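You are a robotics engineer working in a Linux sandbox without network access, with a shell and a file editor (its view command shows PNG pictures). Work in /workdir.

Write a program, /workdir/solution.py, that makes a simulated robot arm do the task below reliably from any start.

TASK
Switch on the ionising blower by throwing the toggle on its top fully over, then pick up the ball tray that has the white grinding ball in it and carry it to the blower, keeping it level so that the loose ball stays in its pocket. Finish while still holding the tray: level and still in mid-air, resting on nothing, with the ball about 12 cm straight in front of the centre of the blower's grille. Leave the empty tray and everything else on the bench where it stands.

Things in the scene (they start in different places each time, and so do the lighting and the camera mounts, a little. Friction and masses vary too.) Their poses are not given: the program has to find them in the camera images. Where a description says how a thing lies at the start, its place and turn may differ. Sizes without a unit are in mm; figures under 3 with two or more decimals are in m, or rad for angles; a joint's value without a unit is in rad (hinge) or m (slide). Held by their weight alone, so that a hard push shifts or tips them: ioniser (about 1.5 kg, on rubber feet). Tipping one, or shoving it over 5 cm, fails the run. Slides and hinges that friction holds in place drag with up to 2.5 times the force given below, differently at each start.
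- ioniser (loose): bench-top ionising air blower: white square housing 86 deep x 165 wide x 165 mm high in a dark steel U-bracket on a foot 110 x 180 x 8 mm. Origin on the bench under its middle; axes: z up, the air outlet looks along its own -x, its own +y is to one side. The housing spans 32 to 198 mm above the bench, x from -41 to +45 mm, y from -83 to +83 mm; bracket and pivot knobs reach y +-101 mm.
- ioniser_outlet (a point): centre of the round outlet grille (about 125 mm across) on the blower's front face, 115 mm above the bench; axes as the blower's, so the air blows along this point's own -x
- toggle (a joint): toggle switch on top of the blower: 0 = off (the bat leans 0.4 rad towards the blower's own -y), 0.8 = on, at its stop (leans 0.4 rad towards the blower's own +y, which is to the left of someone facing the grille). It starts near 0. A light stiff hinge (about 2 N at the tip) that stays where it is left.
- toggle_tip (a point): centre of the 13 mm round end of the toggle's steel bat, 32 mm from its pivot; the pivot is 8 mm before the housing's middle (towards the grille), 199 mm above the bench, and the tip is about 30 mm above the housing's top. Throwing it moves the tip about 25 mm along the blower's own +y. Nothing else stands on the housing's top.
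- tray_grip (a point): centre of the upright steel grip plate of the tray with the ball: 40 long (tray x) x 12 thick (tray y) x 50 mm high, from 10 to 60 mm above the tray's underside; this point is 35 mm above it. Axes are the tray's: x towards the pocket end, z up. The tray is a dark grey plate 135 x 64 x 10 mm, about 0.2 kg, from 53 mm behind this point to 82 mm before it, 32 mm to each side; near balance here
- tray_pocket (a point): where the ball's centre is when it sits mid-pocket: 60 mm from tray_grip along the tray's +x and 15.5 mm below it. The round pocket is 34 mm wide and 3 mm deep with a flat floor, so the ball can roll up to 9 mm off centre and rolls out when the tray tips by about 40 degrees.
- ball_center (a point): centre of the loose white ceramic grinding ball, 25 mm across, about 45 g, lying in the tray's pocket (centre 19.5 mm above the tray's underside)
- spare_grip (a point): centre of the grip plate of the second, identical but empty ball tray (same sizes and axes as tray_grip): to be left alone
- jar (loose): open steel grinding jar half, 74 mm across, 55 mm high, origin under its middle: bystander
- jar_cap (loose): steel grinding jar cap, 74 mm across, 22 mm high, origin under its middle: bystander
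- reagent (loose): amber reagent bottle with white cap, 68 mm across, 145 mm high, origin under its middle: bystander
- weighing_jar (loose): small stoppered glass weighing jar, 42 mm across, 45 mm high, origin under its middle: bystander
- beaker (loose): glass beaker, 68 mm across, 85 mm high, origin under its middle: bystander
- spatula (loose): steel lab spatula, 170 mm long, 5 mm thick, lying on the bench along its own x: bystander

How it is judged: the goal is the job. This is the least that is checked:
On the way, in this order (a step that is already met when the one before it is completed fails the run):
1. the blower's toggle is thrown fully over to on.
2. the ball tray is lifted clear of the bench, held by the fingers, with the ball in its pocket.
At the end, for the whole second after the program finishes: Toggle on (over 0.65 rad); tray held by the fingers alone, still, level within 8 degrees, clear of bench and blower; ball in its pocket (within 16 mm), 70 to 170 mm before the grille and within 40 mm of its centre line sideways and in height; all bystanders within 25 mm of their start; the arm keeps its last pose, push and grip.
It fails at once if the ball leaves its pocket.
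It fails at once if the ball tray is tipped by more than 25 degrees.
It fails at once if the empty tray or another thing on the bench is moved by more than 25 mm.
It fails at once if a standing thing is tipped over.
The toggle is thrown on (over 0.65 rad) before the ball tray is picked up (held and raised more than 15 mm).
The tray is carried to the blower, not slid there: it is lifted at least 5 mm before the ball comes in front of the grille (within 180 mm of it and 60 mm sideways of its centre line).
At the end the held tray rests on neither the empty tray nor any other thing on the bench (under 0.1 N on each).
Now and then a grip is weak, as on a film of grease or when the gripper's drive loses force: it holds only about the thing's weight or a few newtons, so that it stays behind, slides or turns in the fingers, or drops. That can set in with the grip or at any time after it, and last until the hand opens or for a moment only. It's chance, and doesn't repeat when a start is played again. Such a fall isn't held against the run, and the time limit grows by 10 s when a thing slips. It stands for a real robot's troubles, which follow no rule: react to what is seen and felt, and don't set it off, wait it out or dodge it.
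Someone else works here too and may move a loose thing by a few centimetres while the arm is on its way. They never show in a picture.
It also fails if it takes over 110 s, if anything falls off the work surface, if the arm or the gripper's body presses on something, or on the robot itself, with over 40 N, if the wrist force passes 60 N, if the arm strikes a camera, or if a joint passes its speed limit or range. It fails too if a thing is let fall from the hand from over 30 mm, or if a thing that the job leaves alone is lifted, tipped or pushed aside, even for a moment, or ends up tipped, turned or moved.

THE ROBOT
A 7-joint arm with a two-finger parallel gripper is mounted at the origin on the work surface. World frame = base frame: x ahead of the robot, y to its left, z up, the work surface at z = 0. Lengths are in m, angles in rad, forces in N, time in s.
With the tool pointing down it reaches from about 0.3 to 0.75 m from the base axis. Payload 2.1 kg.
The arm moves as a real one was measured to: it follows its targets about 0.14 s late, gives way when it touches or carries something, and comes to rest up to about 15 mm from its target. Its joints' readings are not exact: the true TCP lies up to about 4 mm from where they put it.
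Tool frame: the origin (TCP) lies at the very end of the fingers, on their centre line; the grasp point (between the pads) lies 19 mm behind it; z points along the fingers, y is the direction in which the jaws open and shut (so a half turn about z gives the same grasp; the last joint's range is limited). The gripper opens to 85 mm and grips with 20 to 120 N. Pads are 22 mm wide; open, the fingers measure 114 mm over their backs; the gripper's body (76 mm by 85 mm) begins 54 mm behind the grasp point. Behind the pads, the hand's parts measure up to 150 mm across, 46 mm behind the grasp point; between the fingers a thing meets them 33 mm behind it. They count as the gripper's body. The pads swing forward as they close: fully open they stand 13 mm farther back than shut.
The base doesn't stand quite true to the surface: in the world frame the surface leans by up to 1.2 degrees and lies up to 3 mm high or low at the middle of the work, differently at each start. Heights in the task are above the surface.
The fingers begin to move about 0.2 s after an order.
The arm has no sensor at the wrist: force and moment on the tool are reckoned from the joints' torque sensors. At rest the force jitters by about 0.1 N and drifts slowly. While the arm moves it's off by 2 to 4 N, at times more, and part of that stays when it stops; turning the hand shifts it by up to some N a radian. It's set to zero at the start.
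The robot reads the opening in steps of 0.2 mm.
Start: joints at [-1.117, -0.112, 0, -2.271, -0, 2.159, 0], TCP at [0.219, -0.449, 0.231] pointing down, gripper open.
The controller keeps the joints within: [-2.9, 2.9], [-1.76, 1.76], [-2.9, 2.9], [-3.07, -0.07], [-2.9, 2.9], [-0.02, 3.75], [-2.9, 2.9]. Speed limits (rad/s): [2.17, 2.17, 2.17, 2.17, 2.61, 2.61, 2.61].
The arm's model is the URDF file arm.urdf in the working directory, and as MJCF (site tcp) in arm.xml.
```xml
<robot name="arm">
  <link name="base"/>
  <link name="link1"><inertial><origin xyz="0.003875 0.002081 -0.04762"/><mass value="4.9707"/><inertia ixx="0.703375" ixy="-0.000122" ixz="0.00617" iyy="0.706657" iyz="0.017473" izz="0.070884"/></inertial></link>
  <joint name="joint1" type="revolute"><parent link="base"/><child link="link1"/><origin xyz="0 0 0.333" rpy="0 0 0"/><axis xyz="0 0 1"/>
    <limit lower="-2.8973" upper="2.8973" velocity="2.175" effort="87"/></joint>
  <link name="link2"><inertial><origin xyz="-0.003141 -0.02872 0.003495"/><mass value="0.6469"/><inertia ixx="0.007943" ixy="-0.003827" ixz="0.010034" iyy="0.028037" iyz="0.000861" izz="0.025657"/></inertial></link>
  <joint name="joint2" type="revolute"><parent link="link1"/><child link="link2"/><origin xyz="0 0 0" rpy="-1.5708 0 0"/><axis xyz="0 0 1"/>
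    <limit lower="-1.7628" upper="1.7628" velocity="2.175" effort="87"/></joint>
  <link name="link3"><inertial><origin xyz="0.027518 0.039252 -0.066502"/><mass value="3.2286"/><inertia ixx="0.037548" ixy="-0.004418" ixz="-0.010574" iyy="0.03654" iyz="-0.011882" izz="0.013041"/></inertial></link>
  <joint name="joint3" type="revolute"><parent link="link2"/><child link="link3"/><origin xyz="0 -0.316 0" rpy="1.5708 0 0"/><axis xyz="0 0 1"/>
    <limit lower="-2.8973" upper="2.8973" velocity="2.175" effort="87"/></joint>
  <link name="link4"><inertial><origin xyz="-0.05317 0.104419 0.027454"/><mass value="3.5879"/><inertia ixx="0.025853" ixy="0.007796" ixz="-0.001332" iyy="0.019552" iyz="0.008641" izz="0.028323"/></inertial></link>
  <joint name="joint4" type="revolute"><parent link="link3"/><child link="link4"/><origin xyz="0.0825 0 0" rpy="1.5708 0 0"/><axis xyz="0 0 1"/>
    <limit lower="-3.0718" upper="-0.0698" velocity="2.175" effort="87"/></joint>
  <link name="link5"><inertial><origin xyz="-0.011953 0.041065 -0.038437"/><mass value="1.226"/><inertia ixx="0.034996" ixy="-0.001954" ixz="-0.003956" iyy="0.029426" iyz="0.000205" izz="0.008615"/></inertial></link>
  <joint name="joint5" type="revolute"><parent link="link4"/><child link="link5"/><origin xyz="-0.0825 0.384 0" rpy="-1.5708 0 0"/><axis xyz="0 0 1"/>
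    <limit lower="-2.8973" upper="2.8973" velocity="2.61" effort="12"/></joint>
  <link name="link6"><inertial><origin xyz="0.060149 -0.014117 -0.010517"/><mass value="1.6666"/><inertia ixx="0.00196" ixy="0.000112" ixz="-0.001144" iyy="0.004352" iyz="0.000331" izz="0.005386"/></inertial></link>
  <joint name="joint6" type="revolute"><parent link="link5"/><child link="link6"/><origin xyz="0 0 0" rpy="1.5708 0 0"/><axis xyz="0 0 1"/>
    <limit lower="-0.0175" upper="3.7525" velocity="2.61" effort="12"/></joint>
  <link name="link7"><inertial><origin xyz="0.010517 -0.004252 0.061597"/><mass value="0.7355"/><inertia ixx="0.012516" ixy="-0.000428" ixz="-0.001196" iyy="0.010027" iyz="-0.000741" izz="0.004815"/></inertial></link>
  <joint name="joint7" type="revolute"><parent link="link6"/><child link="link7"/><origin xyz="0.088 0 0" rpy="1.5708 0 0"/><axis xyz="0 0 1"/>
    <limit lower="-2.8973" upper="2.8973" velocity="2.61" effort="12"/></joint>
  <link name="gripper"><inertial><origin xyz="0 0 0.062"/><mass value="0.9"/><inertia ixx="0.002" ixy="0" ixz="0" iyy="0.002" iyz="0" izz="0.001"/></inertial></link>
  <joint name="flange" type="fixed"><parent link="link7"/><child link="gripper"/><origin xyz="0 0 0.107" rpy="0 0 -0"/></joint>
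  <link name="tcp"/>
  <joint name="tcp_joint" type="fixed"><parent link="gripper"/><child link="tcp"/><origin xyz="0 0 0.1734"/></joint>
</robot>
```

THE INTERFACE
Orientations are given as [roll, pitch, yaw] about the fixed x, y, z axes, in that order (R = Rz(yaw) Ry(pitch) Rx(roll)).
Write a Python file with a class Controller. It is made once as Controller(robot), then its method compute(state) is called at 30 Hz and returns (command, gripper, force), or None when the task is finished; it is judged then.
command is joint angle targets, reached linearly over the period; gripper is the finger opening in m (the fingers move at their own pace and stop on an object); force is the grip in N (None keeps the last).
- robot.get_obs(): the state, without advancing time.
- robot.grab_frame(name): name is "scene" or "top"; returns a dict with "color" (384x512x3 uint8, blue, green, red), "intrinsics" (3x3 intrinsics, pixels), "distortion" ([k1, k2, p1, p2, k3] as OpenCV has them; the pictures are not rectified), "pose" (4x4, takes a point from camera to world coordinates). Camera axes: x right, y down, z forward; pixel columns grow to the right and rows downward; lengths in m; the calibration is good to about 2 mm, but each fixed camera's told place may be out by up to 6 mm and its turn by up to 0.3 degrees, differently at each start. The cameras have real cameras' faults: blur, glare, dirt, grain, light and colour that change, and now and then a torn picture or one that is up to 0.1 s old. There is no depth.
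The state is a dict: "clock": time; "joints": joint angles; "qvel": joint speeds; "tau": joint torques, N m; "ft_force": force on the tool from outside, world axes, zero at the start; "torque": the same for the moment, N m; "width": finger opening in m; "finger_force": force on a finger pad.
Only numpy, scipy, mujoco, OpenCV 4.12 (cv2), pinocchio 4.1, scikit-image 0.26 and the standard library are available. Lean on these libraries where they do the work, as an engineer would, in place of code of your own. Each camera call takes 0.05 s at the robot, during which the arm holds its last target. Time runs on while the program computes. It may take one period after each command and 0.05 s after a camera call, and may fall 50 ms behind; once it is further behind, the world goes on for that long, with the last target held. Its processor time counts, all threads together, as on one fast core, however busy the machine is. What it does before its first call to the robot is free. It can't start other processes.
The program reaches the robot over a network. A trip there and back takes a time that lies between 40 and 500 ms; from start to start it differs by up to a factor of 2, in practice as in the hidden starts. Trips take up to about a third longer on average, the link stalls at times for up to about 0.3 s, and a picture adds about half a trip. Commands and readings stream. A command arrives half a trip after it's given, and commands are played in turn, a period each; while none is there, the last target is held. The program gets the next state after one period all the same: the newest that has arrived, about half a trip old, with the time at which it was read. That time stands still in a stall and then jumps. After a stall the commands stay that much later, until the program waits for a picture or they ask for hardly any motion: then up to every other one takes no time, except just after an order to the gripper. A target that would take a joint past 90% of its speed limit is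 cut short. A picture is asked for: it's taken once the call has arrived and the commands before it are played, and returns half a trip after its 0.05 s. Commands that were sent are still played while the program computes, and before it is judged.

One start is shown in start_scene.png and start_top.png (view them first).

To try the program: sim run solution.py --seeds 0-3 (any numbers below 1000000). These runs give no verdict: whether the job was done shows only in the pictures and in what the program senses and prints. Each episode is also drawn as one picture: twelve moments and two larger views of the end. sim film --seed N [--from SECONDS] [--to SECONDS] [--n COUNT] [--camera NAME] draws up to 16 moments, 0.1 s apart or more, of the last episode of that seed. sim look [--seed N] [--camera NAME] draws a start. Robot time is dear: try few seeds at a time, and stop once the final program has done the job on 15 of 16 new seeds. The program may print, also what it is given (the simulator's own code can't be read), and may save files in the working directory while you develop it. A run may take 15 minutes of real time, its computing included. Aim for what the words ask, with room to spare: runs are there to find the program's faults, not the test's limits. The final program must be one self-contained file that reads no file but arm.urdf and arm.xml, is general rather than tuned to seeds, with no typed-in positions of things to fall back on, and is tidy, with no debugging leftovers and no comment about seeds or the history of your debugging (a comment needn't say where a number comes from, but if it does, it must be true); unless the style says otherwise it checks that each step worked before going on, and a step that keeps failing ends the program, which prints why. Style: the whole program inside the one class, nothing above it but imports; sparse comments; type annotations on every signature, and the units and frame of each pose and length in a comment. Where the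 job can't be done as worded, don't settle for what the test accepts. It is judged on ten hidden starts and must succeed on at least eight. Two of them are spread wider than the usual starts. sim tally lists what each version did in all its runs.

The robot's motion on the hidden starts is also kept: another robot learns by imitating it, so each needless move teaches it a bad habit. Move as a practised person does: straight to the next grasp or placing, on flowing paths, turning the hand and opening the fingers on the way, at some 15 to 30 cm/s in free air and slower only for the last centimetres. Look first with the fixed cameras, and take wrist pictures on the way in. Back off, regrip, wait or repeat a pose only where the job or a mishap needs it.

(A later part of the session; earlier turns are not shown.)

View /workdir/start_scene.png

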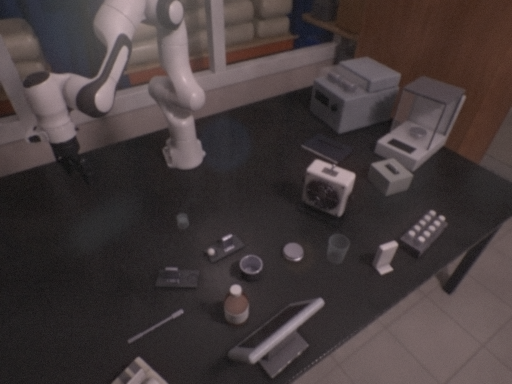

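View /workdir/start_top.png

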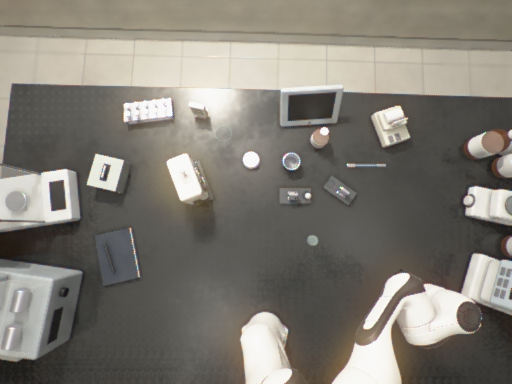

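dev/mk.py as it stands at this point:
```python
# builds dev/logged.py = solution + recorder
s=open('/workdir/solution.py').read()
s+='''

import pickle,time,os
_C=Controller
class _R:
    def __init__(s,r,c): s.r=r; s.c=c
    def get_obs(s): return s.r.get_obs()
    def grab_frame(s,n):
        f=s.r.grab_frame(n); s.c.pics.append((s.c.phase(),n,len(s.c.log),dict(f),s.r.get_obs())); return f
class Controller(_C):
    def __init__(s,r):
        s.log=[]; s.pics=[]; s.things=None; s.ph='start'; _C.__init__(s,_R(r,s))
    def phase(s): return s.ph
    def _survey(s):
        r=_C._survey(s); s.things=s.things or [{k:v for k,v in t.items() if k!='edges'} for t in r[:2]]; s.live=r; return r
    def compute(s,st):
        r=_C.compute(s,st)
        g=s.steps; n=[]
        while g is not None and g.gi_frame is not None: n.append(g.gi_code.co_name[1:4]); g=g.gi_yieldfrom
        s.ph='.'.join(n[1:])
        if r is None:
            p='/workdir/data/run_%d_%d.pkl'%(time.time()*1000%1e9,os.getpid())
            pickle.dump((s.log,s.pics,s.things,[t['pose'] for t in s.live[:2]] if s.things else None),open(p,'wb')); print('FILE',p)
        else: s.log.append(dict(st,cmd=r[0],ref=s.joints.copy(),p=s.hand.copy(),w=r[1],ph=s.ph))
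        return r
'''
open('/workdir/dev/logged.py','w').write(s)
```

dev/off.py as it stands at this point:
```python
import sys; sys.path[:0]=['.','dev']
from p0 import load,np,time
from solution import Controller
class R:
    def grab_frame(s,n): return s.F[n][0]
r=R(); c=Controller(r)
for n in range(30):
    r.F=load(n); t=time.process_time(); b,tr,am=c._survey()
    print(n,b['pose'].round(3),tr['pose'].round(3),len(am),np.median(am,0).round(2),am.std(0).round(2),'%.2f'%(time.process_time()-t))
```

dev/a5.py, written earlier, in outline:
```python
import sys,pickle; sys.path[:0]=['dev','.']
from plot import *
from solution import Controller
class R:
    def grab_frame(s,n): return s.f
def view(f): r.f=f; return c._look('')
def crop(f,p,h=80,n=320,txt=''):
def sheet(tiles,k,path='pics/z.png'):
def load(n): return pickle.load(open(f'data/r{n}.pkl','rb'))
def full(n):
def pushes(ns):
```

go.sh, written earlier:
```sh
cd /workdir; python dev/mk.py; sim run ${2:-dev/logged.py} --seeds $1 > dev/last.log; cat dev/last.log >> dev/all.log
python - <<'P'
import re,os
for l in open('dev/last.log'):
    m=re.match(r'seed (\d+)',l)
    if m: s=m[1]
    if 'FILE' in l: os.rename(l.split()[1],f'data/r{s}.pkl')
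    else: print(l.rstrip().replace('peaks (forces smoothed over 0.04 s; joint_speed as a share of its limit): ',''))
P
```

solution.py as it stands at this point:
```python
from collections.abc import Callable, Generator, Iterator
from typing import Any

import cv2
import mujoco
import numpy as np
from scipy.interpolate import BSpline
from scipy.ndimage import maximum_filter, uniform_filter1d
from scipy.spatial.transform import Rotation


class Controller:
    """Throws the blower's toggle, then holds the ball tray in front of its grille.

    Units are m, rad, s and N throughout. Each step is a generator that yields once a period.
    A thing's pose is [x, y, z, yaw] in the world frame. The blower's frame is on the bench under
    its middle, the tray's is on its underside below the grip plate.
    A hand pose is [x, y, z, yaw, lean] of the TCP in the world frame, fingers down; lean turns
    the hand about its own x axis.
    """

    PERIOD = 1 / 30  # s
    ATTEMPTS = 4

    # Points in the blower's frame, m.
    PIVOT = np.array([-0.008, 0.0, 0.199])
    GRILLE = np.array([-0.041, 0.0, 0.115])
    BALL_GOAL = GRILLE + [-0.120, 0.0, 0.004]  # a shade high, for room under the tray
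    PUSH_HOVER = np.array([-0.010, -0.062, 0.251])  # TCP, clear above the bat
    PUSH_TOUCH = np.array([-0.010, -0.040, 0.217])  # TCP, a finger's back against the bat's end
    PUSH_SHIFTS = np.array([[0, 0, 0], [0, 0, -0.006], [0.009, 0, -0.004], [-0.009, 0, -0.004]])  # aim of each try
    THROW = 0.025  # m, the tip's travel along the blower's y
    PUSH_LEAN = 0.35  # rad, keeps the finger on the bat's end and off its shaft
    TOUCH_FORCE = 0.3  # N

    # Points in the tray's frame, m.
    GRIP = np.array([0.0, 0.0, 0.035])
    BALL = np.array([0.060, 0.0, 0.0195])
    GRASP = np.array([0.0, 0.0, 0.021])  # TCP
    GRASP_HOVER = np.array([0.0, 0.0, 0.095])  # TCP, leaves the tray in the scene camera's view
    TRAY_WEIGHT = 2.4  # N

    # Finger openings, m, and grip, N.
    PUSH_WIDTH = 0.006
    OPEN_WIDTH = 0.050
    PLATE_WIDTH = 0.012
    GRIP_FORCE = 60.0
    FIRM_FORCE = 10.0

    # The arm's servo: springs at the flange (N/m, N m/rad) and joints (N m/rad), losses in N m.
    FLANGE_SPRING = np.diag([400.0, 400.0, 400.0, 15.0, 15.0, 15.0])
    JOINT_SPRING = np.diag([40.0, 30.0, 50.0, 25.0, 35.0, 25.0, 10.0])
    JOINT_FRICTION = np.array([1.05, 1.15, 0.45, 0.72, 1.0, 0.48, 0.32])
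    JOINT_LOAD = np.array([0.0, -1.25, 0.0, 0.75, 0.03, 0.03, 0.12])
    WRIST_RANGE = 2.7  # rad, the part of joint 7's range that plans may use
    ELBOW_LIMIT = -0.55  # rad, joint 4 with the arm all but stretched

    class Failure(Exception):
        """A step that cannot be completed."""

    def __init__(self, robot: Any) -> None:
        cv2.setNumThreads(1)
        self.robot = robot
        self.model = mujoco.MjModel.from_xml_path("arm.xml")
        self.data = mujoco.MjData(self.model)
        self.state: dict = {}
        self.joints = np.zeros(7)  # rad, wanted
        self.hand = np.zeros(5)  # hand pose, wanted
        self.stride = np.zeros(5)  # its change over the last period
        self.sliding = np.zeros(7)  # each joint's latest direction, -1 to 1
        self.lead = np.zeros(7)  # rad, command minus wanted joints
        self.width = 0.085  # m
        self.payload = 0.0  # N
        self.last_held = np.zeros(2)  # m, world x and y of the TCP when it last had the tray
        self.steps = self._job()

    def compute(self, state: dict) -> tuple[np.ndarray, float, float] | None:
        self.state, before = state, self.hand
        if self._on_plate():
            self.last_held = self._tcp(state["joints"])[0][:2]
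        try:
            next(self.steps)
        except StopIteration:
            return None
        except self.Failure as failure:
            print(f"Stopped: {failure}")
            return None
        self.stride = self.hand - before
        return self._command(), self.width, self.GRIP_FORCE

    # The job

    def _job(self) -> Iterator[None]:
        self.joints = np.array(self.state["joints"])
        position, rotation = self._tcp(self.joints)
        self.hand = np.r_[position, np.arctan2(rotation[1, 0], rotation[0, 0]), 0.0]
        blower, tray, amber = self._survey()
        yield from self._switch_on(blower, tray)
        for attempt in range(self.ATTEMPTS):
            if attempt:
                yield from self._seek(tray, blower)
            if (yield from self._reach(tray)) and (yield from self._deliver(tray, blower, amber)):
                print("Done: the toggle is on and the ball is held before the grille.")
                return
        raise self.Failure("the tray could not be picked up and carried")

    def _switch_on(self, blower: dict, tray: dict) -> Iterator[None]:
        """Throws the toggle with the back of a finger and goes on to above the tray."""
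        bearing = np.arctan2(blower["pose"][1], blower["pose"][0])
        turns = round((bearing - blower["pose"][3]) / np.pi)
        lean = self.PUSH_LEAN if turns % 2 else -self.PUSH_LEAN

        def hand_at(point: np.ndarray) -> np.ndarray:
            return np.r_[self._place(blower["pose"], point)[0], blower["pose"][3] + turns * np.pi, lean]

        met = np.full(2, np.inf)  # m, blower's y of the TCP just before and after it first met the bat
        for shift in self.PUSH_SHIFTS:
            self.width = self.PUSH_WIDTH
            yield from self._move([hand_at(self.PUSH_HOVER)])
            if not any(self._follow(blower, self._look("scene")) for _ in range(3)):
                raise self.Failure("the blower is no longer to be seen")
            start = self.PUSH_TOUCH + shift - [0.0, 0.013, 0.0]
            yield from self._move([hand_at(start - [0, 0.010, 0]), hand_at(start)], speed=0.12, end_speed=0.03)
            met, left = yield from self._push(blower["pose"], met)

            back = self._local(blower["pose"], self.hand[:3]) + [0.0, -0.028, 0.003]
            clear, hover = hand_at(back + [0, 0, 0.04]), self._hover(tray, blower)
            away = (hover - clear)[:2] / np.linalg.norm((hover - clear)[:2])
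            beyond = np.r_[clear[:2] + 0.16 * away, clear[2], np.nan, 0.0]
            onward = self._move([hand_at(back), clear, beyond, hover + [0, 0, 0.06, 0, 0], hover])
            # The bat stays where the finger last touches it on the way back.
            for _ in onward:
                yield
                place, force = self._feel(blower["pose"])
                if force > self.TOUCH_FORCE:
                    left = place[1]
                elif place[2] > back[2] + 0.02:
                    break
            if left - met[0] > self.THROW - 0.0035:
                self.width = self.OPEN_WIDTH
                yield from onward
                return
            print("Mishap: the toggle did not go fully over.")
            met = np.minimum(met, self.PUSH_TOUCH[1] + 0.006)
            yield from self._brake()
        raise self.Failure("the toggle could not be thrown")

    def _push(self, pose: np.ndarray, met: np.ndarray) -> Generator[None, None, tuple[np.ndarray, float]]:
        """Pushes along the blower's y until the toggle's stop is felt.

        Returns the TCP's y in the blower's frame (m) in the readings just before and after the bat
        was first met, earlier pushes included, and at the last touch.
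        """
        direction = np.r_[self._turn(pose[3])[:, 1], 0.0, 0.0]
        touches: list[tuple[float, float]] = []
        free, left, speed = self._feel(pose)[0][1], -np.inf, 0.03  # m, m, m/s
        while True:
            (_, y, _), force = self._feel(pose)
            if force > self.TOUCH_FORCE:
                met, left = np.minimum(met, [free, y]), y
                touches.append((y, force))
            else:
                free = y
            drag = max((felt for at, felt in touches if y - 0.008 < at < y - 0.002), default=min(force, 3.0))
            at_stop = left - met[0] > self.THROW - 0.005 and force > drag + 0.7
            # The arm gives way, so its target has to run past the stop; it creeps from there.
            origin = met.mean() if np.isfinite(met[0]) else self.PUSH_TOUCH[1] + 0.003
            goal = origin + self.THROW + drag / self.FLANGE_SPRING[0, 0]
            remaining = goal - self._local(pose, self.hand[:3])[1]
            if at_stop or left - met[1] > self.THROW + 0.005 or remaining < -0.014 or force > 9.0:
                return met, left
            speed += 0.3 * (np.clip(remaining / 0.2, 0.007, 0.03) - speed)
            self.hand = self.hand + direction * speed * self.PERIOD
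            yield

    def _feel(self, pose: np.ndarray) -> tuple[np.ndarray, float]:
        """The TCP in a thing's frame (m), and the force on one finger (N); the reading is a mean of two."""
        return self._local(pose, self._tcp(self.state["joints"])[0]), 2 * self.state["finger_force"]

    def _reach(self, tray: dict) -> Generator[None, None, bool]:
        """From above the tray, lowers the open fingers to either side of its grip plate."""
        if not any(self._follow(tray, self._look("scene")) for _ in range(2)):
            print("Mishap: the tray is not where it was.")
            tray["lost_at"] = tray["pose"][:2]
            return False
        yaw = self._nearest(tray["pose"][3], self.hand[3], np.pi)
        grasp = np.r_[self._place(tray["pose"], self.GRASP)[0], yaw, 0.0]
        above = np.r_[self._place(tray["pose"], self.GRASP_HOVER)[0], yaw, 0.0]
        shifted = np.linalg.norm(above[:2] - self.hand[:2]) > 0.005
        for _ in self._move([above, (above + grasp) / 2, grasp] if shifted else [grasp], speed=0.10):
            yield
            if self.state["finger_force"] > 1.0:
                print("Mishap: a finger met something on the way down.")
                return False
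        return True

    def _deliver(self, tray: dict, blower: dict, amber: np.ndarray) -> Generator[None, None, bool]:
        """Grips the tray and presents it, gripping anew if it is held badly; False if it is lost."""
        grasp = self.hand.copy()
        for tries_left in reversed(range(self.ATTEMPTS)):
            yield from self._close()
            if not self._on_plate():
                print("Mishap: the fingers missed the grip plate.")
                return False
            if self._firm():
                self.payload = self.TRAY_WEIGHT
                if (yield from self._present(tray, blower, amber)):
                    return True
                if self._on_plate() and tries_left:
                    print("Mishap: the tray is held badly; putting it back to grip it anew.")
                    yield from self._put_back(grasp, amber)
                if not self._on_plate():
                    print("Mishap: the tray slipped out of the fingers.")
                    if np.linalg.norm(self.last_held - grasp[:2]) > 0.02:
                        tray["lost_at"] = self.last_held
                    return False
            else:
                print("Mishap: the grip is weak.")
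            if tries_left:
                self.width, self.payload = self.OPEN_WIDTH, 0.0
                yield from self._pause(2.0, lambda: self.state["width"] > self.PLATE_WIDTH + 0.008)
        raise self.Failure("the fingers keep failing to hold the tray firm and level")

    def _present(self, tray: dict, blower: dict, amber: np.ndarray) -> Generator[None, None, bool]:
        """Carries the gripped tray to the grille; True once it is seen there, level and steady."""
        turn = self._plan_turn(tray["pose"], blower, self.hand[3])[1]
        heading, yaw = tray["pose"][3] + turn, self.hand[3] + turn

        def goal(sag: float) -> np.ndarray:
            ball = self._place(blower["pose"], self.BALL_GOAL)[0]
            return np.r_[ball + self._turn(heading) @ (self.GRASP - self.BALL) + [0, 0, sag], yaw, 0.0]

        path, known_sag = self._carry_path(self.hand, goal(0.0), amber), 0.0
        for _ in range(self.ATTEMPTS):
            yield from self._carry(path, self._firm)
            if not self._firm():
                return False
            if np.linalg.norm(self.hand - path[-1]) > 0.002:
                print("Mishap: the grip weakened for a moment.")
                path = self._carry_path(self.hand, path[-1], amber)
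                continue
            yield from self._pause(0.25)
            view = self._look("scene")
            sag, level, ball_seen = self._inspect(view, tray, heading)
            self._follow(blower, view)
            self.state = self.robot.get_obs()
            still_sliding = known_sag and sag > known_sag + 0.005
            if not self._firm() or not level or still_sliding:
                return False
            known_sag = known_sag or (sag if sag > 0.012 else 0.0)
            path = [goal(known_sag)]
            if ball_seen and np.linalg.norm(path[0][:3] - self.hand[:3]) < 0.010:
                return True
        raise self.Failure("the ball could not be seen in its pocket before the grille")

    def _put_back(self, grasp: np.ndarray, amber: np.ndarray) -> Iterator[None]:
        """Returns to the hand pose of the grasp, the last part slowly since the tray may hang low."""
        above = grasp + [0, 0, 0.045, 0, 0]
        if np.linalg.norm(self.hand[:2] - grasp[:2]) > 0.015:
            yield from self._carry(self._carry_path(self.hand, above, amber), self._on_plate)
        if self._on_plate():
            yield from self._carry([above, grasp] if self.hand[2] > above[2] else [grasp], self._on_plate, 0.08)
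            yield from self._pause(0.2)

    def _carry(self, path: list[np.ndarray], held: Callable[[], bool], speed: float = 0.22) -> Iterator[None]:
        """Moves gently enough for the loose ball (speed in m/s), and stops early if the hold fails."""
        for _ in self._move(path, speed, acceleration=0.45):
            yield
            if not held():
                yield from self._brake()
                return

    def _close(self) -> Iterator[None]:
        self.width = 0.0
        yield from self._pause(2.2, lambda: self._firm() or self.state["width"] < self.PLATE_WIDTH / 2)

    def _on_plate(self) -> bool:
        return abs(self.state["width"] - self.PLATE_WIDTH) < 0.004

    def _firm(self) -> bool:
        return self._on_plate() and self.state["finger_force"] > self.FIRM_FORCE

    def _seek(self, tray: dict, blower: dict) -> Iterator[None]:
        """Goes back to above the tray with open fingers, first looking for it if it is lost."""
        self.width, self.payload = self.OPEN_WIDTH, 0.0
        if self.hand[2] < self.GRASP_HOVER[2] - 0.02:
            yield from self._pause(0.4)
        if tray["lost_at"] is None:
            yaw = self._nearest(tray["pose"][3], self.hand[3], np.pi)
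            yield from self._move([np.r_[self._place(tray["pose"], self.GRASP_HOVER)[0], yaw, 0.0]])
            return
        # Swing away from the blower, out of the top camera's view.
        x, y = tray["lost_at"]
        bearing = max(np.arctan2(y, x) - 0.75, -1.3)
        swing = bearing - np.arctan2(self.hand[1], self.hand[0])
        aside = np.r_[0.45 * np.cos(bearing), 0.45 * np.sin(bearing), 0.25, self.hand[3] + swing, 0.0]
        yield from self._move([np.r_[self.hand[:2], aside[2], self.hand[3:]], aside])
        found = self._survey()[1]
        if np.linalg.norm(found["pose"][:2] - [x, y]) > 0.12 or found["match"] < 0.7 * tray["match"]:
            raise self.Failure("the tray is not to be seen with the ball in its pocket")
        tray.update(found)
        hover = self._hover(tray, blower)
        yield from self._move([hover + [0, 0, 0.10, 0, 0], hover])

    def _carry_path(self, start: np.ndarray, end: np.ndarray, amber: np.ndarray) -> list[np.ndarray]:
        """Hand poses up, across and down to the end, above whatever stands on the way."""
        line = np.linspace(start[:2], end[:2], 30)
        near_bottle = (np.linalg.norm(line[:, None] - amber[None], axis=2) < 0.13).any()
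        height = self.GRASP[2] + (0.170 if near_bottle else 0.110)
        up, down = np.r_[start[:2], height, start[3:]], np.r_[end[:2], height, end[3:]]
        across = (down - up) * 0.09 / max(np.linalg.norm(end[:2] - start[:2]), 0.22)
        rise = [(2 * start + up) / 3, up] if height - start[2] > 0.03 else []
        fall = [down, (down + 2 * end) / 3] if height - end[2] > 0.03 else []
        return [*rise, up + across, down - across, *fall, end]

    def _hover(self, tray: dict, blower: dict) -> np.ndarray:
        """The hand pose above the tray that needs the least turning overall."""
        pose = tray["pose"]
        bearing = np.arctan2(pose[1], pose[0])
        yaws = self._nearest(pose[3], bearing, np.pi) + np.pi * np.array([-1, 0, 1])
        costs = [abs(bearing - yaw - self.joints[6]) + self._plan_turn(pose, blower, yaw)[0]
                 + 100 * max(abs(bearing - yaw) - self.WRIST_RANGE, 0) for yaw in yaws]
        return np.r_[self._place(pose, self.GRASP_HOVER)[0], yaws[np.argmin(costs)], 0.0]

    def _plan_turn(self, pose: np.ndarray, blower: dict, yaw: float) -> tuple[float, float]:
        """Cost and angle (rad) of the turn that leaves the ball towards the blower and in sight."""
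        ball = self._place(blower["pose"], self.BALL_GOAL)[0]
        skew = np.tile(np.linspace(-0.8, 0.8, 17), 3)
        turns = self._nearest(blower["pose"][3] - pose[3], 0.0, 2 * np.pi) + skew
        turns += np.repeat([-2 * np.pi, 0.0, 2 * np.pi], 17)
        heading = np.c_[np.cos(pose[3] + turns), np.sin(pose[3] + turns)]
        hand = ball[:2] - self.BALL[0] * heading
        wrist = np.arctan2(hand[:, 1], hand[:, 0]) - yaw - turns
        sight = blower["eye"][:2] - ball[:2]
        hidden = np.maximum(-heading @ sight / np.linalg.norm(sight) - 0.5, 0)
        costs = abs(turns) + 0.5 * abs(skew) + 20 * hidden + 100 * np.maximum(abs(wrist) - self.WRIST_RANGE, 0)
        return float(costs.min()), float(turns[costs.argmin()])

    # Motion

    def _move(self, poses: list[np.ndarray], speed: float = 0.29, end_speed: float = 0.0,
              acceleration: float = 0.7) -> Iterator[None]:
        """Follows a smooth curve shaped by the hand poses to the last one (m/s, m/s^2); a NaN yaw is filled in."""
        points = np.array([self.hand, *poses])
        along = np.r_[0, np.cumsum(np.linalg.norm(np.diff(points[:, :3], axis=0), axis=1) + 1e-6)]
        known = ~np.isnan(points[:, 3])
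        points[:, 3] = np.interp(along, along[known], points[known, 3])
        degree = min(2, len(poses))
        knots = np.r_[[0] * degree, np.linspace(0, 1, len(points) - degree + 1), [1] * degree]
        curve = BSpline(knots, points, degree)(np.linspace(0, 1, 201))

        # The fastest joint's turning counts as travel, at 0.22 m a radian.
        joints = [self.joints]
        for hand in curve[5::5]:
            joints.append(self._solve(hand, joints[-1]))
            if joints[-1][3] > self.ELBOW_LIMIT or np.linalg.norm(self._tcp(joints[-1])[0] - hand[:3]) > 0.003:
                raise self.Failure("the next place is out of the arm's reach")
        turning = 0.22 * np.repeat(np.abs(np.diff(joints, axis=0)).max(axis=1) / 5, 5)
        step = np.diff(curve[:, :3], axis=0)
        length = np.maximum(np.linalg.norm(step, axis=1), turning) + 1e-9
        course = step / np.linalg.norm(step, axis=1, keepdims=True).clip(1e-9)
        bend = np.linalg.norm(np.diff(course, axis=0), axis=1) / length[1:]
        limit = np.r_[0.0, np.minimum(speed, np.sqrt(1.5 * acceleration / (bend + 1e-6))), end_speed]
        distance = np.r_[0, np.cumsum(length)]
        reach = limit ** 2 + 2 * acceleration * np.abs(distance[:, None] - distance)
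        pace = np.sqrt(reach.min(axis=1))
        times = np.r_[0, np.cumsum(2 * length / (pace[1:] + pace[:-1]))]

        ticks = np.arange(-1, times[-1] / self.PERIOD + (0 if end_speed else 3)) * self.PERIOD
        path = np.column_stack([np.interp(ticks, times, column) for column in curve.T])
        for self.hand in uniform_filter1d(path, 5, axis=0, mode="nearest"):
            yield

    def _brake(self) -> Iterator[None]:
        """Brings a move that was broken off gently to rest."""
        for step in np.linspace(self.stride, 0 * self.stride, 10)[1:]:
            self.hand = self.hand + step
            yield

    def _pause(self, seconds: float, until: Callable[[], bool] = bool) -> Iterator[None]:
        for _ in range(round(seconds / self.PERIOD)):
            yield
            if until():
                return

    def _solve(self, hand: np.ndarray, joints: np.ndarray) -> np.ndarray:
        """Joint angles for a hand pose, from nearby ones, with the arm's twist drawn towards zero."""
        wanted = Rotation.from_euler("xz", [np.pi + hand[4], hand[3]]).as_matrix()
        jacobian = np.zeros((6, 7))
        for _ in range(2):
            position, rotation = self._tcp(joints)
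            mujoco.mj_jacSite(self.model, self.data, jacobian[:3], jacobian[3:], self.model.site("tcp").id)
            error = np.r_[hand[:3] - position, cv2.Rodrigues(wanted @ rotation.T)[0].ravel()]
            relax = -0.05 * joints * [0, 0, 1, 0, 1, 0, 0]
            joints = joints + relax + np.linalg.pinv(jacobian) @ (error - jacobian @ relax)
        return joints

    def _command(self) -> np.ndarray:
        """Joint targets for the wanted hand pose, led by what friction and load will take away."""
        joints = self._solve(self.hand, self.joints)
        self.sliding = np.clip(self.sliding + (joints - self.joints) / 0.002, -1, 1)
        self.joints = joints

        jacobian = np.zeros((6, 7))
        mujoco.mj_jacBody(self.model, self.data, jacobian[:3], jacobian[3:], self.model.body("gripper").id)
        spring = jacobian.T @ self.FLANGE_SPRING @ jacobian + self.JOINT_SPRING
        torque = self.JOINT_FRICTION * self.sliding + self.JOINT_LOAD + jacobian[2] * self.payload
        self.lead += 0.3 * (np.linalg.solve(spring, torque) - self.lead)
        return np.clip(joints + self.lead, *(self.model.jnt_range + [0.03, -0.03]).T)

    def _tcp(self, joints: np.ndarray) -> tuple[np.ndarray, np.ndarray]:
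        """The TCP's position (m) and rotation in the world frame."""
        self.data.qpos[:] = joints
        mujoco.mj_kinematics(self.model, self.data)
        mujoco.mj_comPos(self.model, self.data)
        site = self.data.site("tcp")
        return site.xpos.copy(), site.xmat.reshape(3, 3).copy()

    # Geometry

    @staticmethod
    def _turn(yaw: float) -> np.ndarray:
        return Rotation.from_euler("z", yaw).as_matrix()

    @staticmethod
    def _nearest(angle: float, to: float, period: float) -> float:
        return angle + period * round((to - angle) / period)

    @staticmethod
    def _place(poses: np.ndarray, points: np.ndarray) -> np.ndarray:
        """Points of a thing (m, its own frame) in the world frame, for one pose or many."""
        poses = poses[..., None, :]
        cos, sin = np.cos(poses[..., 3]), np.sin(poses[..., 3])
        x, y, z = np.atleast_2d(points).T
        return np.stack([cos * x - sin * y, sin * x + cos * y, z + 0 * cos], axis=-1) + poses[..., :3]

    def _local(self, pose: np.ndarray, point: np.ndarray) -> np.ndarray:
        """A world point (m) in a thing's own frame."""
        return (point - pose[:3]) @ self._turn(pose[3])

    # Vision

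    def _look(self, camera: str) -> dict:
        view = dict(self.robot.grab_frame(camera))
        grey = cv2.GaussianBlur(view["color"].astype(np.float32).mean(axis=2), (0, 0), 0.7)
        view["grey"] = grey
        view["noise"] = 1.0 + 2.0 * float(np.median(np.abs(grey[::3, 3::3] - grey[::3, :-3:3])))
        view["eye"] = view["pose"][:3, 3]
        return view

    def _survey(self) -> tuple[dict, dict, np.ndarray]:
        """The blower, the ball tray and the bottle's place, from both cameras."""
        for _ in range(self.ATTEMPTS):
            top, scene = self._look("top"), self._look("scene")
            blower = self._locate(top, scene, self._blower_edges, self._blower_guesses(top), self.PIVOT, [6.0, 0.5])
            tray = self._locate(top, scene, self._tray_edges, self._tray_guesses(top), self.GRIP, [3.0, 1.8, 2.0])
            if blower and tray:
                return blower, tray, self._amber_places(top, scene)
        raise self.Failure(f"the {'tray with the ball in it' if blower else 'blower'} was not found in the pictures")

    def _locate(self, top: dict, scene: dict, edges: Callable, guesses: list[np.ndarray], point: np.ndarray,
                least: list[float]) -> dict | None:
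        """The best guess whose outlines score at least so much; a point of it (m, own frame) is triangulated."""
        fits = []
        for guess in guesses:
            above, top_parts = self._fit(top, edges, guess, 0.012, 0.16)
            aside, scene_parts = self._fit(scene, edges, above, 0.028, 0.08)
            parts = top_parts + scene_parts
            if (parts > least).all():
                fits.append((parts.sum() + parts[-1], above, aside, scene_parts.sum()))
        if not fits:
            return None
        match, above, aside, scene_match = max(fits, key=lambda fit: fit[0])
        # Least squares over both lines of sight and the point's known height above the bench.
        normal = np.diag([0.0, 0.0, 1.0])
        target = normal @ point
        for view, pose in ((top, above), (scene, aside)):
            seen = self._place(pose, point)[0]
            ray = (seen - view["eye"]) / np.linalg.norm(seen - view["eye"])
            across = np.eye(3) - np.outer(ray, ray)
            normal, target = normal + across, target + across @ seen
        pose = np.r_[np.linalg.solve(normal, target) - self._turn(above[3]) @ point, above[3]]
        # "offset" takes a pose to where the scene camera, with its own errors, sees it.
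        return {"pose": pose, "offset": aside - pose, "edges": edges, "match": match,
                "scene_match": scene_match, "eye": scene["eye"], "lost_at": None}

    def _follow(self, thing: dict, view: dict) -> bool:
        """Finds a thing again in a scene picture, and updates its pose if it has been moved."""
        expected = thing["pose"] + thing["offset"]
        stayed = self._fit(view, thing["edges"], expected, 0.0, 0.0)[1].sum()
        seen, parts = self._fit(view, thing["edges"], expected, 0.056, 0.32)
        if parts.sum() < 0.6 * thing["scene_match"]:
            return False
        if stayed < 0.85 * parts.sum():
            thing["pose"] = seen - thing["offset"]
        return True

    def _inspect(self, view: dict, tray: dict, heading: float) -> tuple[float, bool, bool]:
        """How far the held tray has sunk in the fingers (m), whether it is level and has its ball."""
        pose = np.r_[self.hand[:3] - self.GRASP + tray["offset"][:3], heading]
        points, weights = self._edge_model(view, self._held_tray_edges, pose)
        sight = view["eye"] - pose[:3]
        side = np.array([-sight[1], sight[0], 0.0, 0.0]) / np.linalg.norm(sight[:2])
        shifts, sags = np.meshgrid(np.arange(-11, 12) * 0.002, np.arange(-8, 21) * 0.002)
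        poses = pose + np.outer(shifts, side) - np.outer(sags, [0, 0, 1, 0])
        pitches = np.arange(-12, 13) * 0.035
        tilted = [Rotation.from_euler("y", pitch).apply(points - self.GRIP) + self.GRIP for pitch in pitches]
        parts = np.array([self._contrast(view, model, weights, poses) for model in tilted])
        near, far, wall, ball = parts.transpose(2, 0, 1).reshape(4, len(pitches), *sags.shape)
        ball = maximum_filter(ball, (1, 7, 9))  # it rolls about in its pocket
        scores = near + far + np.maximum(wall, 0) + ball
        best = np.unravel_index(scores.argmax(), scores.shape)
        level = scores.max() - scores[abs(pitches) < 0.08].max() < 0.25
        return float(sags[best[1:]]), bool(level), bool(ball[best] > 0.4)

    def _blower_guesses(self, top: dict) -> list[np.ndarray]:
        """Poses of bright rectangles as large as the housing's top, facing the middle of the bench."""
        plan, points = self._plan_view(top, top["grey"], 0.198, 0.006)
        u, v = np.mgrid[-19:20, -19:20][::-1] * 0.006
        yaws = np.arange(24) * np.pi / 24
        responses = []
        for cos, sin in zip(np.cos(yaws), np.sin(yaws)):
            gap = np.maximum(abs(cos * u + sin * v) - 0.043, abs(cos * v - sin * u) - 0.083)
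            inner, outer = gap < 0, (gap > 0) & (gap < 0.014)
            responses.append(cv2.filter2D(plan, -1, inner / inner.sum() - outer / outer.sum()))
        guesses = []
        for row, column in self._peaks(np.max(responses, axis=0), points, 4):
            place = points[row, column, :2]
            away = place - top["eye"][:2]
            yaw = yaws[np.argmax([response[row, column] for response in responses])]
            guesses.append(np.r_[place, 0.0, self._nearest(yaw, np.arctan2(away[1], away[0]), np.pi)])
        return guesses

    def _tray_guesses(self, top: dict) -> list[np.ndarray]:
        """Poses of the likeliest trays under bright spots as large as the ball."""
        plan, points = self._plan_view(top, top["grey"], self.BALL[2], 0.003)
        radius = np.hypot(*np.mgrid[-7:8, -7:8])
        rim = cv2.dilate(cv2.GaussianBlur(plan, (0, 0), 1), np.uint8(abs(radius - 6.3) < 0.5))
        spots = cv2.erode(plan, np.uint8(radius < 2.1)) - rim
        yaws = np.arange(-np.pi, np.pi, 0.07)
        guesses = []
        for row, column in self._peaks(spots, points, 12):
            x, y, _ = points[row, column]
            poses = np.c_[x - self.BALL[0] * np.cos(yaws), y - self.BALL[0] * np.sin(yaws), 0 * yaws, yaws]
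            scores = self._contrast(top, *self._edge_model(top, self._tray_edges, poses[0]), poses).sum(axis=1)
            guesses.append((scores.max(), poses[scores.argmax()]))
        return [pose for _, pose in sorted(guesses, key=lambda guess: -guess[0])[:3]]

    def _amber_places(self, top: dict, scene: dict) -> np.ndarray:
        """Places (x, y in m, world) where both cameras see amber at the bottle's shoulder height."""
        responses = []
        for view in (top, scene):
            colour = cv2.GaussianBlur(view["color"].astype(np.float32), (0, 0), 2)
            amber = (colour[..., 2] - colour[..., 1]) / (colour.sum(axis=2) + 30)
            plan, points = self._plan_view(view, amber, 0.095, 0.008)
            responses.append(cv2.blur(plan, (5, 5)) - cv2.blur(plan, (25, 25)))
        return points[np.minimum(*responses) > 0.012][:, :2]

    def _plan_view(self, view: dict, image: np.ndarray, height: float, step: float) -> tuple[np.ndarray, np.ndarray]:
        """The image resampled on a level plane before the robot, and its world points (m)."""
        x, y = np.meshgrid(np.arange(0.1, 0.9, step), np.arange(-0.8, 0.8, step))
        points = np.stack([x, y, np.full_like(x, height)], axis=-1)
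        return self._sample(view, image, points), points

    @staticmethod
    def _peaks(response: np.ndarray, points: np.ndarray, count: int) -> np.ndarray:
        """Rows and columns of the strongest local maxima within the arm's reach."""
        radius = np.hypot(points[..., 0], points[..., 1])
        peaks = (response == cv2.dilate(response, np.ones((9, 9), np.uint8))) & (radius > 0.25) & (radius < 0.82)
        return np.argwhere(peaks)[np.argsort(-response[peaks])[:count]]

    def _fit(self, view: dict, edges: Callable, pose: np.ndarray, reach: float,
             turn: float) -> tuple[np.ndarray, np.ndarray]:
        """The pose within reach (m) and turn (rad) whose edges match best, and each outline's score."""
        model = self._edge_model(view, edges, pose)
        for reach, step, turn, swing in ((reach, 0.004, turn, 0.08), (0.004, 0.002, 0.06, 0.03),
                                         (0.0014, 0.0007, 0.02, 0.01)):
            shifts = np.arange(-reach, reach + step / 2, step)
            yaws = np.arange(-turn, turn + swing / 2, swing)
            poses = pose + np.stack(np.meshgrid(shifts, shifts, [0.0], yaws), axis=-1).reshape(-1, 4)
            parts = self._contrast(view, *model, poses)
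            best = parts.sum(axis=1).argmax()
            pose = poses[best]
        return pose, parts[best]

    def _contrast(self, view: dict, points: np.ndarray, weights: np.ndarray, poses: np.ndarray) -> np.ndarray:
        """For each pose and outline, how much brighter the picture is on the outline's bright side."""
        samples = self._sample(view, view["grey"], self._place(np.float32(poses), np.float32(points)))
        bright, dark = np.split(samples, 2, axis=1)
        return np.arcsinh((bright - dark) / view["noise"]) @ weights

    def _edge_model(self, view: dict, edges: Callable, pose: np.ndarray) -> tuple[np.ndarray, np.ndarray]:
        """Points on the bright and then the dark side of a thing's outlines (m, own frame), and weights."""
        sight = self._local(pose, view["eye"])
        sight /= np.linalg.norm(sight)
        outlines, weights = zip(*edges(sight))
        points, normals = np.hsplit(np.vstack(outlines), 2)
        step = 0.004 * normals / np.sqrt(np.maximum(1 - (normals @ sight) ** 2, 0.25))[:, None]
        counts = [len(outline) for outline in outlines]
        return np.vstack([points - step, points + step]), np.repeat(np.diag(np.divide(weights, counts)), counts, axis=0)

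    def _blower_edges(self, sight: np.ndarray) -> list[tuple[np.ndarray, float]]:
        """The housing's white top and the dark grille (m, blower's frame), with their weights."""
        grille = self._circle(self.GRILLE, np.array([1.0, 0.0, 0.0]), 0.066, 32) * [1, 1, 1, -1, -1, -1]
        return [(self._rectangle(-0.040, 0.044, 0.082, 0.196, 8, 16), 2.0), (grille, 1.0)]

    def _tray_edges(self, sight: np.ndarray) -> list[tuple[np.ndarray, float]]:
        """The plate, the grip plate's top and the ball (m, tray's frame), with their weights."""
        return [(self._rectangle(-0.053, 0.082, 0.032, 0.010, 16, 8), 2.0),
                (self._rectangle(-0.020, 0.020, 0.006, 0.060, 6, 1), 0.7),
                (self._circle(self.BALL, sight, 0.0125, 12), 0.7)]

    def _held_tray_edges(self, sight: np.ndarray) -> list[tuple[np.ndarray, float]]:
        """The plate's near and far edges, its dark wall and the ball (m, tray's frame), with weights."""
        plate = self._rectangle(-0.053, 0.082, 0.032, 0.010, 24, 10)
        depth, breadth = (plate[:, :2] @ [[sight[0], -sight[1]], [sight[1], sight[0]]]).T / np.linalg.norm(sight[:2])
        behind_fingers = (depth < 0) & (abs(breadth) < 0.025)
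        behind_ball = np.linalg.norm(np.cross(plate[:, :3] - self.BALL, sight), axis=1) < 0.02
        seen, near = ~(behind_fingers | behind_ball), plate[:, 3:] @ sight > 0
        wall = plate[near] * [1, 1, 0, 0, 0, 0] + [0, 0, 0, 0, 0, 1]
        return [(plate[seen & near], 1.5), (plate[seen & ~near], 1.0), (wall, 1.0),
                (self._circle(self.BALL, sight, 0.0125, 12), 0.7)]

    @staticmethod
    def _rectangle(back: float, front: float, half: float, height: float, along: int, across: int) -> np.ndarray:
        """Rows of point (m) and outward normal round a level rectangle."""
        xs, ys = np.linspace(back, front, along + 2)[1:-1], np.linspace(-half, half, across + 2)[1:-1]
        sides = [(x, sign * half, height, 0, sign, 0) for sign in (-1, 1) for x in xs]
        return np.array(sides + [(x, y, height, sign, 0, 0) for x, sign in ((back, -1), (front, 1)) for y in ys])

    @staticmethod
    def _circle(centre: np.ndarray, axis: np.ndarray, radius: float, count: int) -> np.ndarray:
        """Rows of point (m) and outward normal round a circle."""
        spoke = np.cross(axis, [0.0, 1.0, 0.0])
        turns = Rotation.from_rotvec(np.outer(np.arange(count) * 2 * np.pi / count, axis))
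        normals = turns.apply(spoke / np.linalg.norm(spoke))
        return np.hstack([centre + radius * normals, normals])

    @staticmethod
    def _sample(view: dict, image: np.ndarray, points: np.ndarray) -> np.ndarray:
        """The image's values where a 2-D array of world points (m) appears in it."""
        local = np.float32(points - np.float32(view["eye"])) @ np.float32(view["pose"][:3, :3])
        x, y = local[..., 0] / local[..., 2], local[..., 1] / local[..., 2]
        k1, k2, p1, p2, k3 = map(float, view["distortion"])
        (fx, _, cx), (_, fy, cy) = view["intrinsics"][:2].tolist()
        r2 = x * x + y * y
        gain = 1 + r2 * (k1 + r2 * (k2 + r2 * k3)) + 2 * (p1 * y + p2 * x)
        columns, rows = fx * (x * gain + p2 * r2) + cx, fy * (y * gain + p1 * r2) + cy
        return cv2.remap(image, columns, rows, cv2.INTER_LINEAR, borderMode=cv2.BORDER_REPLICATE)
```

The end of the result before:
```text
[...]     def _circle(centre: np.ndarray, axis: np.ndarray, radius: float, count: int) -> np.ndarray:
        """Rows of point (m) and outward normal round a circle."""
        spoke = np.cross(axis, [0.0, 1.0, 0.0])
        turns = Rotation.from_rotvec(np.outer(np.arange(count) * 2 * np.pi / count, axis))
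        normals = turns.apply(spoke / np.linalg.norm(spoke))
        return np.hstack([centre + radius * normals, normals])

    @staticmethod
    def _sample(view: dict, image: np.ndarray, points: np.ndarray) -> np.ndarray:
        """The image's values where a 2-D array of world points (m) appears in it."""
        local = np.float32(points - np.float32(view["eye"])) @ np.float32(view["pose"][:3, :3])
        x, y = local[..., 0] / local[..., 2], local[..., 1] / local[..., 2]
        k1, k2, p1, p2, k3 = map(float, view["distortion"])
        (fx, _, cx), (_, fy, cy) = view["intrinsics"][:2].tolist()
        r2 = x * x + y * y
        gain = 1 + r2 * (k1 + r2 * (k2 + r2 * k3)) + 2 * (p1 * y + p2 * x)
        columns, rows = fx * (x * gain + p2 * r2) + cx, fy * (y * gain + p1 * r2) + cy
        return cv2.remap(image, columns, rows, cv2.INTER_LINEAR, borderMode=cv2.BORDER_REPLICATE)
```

```bash
cd /workdir; python - <<'E'
s=open('solution.py').read()
def rep(a,b):
    global s
    assert s.count(a)==1,(s.count(a),a); s=s.replace(a,b)
rep("        for shift in self.PUSH_SHIFTS:\n","        for attempt, shift in enumerate(self.PUSH_SHIFTS):\n")
rep('''            if not any(self._follow(blower, self._look("scene")) for _ in range(3)):
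                raise self.Failure("the blower is no longer to be seen")
''','''            stood = blower["pose"][:3]
            if not any(self._follow(blower, self._look("scene")) for _ in range(3)):
                raise self.Failure("the blower is no longer to be seen")
            if attempt:
                met = np.minimum(met + self._local(blower["pose"], stood)[1], self.PUSH_TOUCH[1] + 0.006)
''')
rep("            met = np.minimum(met, self.PUSH_TOUCH[1] + 0.006)\n","")
rep("until: Callable[[], bool] = bool)","until: Callable[[], bool] | None = None)"); rep("            if until():","            if until and until():")
rep('''        for self.hand in uniform_filter1d(path, 5, axis=0, mode="nearest"):
''','''        for hand in uniform_filter1d(path, 5, axis=0, mode="nearest"):
            self.hand = hand
''')
rep("radius < 0.82","radius < 0.85")
rep('''        """The blower, the ball tray and the bottle's place, from both cameras."""''','''        """The blower, the ball tray and the bottle's places (x, y in m, world), from both cameras."""''')
rep('''        """The image resampled on a level plane before the robot, and its world points (m)."""''','''        """The image resampled on a level plane before the robot (height and step in m), and its world points."""''')
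rep('''Rows of point (m) and outward normal round a level rectangle.''','''Rows of point and outward normal round a level rectangle (m, a thing's own frame).''')
rep('''Rows of point (m) and outward normal round a circle.''','''Rows of point and outward normal round a circle (m, a thing's own frame).''')
open('solution.py','w').write(s)
E
awk 'length>120' solution.py; python dev/mk.py; python dev/off.py | wc -l
sed -i "s/if MODE=='moved' and first/if first/" dev/inj.txt
(cat dev/logged.py; echo "MODE='weak'"; cat dev/inj.txt) > dev/t.py; bash dev/go.sh 30 dev/t.py; sim run solution.py --seeds 100-107 --film
```

```text
30
seed 30: ran (29.96 s, 0.5 s of it while the program computed)
  {'wrist_N': 15.12, 'joint_speed': 0.49}
  printed:
    Mishap: the toggle did not go fully over.
    Mishap: the tray is held badly; putting it back to grip it anew.
    Done: the toggle is on and the ball is held before the grille.
seed 30 drawn, picture: /workdir/pics/film_69_30.png
1 run
seed 100: ran (16.62 s, 0.19 s of it while the program computed)
  peaks (forces smoothed over 0.04 s; joint_speed as a share of its limit): {'wrist_N': 7.14, 'joint_speed': 0.47}
  printed:
    Done: the toggle is on and the ball is held before the grille.
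seed 101: ran (18.9 s, 0.17 s of it while the program computed)
  peaks (forces smoothed over 0.04 s; joint_speed as a share of its limit): {'wrist_N': 5.14, 'joint_speed': 0.39}
  printed:
    Done: the toggle is on and the ball is held before the grille.
seed 102: ran (21.81 s, 0.33 s of it while the program computed)
  peaks (forces smoothed over 0.04 s; joint_speed as a share of its limit): {'wrist_N': 5.24, 'joint_speed': 0.38}; upsets: ['ioniser was moved 26 mm at 5.3 s']
  printed:
    Done: the toggle is on and the ball is held before the grille.
seed 103: ran (19.16 s, 0.17 s of it while the program computed)
  peaks (forces smoothed over 0.04 s; joint_speed as a share of its limit): {'wrist_N': 5.19, 'joint_speed': 0.48}; upsets: ['ioniser was moved 18 mm at 4.8 s']
  printed:
    Done: the toggle is on and the ball is held before the grille.
seed 104: ran (18.63 s, 0.23 s of it while the program computed)
  peaks (forces smoothed over 0.04 s; joint_speed as a share of its limit): {'wrist_N': 5.48, 'joint_speed': 0.5}
  printed:
    Done: the toggle is on and the ball is held before the grille.
seed 105: ran (40.3 s, 0.47 s of it while the program computed)
  peaks (forces smoothed over 0.04 s; joint_speed as a share of its limit): {'wrist_N': 8.92, 'joint_speed': 0.31}
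  printed:
    Mishap: the tray is held badly; putting it back to grip it anew.
    Mishap: the tray is held badly; putting it back to grip it anew.
    Done: the toggle is on and the ball is held before the grille.
seed 106: ran (18.28 s, 0.2 s of it while the program computed)
  peaks (forces smoothed over 0.04 s; joint_speed as a share of its limit): {'wrist_N': 4.69, 'joint_speed': 0.32}
  printed:
    Done: the toggle is on and the ball is held before the grille.
seed 107: ran (20.34 s, 0.17 s of it while the program computed)
  peaks (forces smoothed over 0.04 s; joint_speed as a share of its limit): {'wrist_N': 4.81, 'joint_speed': 0.34}
  printed:
    Done: the toggle is on and the ball is held before the grille.
seed 100 drawn, picture: /workdir/pics/film_77_100.png
seed 101 drawn, picture: /workdir/pics/film_77_101.png
seed 102 drawn, picture: /workdir/pics/film_77_102.png
seed 103 drawn, picture: /workdir/pics/film_77_103.png
seed 104 drawn, picture: /workdir/pics/film_77_104.png
seed 105 drawn, picture: /workdir/pics/film_77_105.png
seed 106 drawn, picture: /workdir/pics/film_77_106.png
seed 107 drawn, picture: /workdir/pics/film_77_107.png
8 run
```

```bash
cd /workdir; bash dev/go.sh 105; python -c "
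import sys; sys.path.insert(0,'dev')
from a5 import *
L,pics,th,fin=load(105); T=[]
for ph,n,i,f,st in pics[4:]: T.append(crop(f,fk(st['joints']),64,450,ph))
T.append(cv2.resize(cv2.imread('pics/film_77_105.png')[675:,600:][120:300,250:430],(450,450),interpolation=cv2.INTER_CUBIC))
sheet(T,4); print(min(l['finger_force'] for l in L if l['ph'].startswith('del.pre')))
"; python dev/a7.py 105
```

View /workdir/pics/z.png

```text
seed 105: ran (19.99 s, 0.38 s of it while the program computed)
  {'wrist_N': 5.27, 'joint_speed': 0.31}
  printed:
    Done: the toggle is on and the ball is held before the grille.
seed 105 drawn, picture: /workdir/pics/film_78_105.png
1 run
14.919938743114471
105 pitch -18.0 sag   8 shift  -4 [ 1.2   2.13 -0.64] 2.4 gain over level 0.13 if 10deg [np.float64(0.05), np.float64(0.5)]
```

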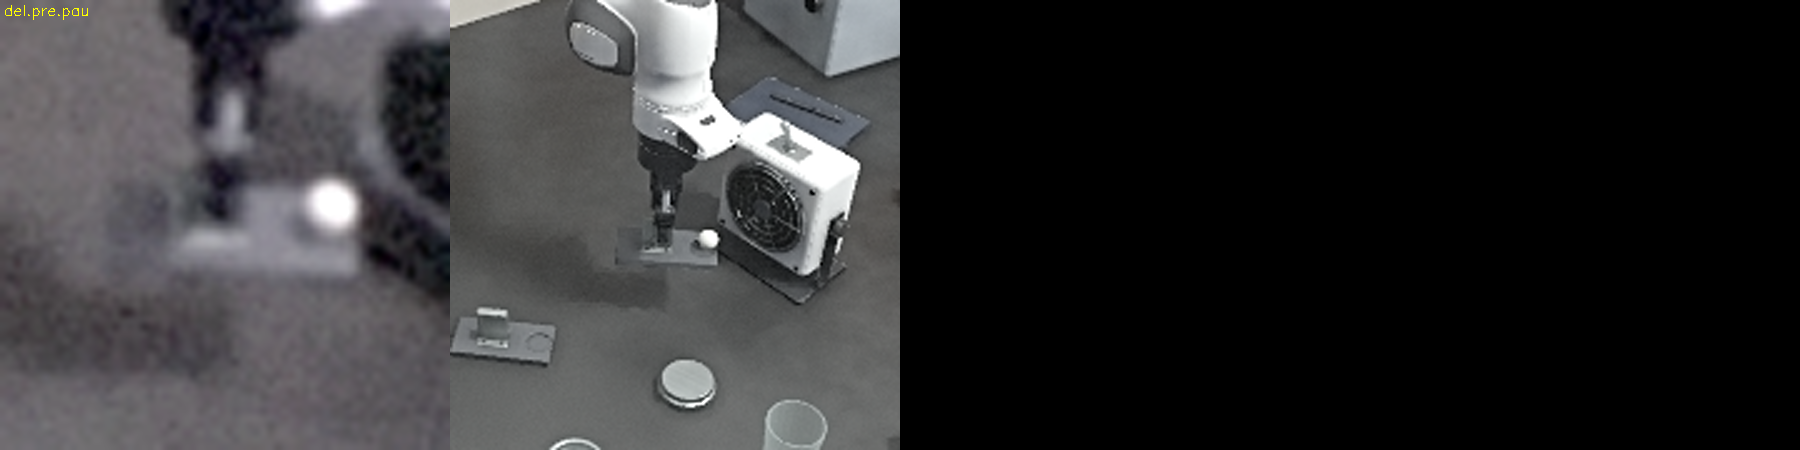

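```bash
cd /workdir; cat > dev/a8.py <<'E'
import sys,time; sys.path[:0]=['dev','.']
from a5 import *
from scipy.spatial.transform import Rotation
from scipy.ndimage import maximum_filter
np.set_printoptions(precision=2)
def edges(K,step=1):
  def f(sight):
    plate=c._rectangle(-0.053,0.082,0.032,0.010,24,10)
    depth, breadth = (plate[:, :2] @ [[sight[0], -sight[1]], [sight[1], sight[0]]]).T / np.linalg.norm(sight[:2])
    seen=~((depth<0)&(abs(breadth)<.025)|(np.linalg.norm(np.cross(plate[:,:3]-c.BALL,sight),axis=1)<0.02)); near=plate[:,3:]@sight>0
    out=[]
    for s in np.array_split(np.arange(24),K)+np.array_split(np.arange(24,48),K)+[np.arange(48,58),np.arange(58,68)]:
        s=s[seen[s]]
        if len(s): out.append((plate[s],len(s)*(.045 if near[s[0]] else .04)))
    wall=plate[near]*[1,1,0,0,0,0]+[0,0,0,0,0,1]
    return out+[(wall,1.),(c._circle(c.BALL,sight,0.0125,12),0.7)]
  return f
ns=list(range(0,26))+[27,28,29,30,105]; D=[]
for n in ns:
    L,pics,th,fin=load(n); ph,nm,i,f,st=pics[-1]; ig=[k for k,l in enumerate(L) if l['w']==0][0]
    D.append((view(f),np.r_[L[-1]['p'][:3]-c.GRASP+th[1]['offset'][:3],fin[1][3]+L[-1]['p'][3]-L[ig]['p'][3]]))
for K in (2,3):
  res={}
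  for vw,pose in D:
    pts,W=c._edge_model(vw,edges(K),pose); sight=vw['eye']-pose[:3]; side=np.array([-sight[1],sight[0],0,0])/np.linalg.norm(sight[:2])
    sh,sg=np.meshgrid(np.arange(-11,12)*.002,np.arange(-8,21)*.002); poses=pose+np.outer(sh,side)-np.outer(sg,[0,0,1,0]); P=np.arange(-12,13)*.035
    parts=np.array([c._contrast(vw,Rotation.from_euler('y',p).apply(pts-c.GRIP)+c.GRIP,W,poses) for p in P]).reshape(len(P),*sh.shape,-1)
    ball=maximum_filter(parts[...,-1],(1,7,9))
    for a in (-1,0,.5,1):
      for ww in (1,0):
        S=np.maximum(parts[...,:-2],-a*parts[...,:-2]).sum(-1)+ww*np.maximum(parts[...,-2],0)+ball; prof=S.max((1,2)); k=np.unravel_index(S.argmax(),S.shape)
        res.setdefault((a,ww),[]).append([prof.max()-prof[abs(P-x)<.08].max() for x in (0,-.175,.175,-.26,.26)]+[P[k[0]]*57.3,sg[k[1:]]*1e3])
  for k,r in res.items():
    r=np.array(r); print(K,k,'false',np.sort(r[:,0])[-3:],'105: %.2f'%r[-1,0],'detect10 @.25,.35',(r[:,1:3]>.25).mean().round(2),(r[:,1:3]>.35).mean().round(2),'15',(r[:,3:5]>.35).mean().round(2),'pitch sd %.1f sag %.1f..%.1f'%(r[:,5].std(),r[:,6].min(),r[:,6].max()))
E
python dev/a8.py
```

```text
2 (-1, 1) false [0.06 0.1  0.1 ] 105: 0.10 detect10 @.25,.35 0.69 0.53 15 0.92 pitch sd 4.2 sag -12.0..8.0
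2 (-1, 0) false [0.06 0.1  0.1 ] 105: 0.10 detect10 @.25,.35 0.61 0.4 15 0.92 pitch sd 4.2 sag -12.0..8.0
2 (0, 1) false [0.   0.04 0.06] 105: 0.00 detect10 @.25,.35 0.66 0.48 15 0.92 pitch sd 2.5 sag -12.0..6.0
2 (0, 0) false [0.   0.06 0.07] 105: 0.00 detect10 @.25,.35 0.6 0.35 15 0.92 pitch sd 2.5 sag -12.0..6.0
2 (0.5, 1) false [0.   0.02 0.03] 105: 0.00 detect10 @.25,.35 0.63 0.45 15 0.9 pitch sd 2.4 sag -12.0..6.0
2 (0.5, 0) false [0.   0.   0.03] 105: 0.00 detect10 @.25,.35 0.58 0.39 15 0.9 pitch sd 2.4 sag -14.0..6.0
2 (1, 1) false [0.02 0.23 0.31] 105: 0.00 detect10 @.25,.35 0.55 0.42 15 0.84 pitch sd 3.4 sag -12.0..8.0
2 (1, 0) false [0.25 0.43 0.76] 105: 0.00 detect10 @.25,.35 0.5 0.31 15 0.84 pitch sd 4.2 sag -14.0..10.0
3 (-1, 1) false [0.06 0.1  0.1 ] 105: 0.10 detect10 @.25,.35 0.69 0.53 15 0.92 pitch sd 4.2 sag -12.0..8.0
3 (-1, 0) false [0.06 0.1  0.1 ] 105: 0.10 detect10 @.25,.35 0.61 0.4 15 0.92 pitch sd 4.2 sag -12.0..8.0
3 (0, 1) false [0.   0.04 0.06] 105: 0.00 detect10 @.25,.35 0.66 0.48 15 0.9 pitch sd 2.5 sag -12.0..6.0
3 (0, 0) false [0.   0.06 0.07] 105: 0.00 detect10 @.25,.35 0.6 0.35 15 0.9 pitch sd 2.5 sag -12.0..6.0
3 (0.5, 1) false [0.   0.02 0.03] 105: 0.00 detect10 @.25,.35 0.6 0.47 15 0.9 pitch sd 2.4 sag -12.0..6.0
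3 (0.5, 0) false [0.   0.   0.03] 105: 0.00 detect10 @.25,.35 0.56 0.35 15 0.89 pitch sd 2.4 sag -14.0..6.0
3 (1, 1) false [0.   0.13 0.15] 105: 0.00 detect10 @.25,.35 0.53 0.4 15 0.84 pitch sd 3.3 sag -12.0..10.0
3 (1, 0) false [0.13 0.16 0.31] 105: 0.00 detect10 @.25,.35 0.48 0.31 15 0.84 pitch sd 4.5 sag -14.0..12.0
```

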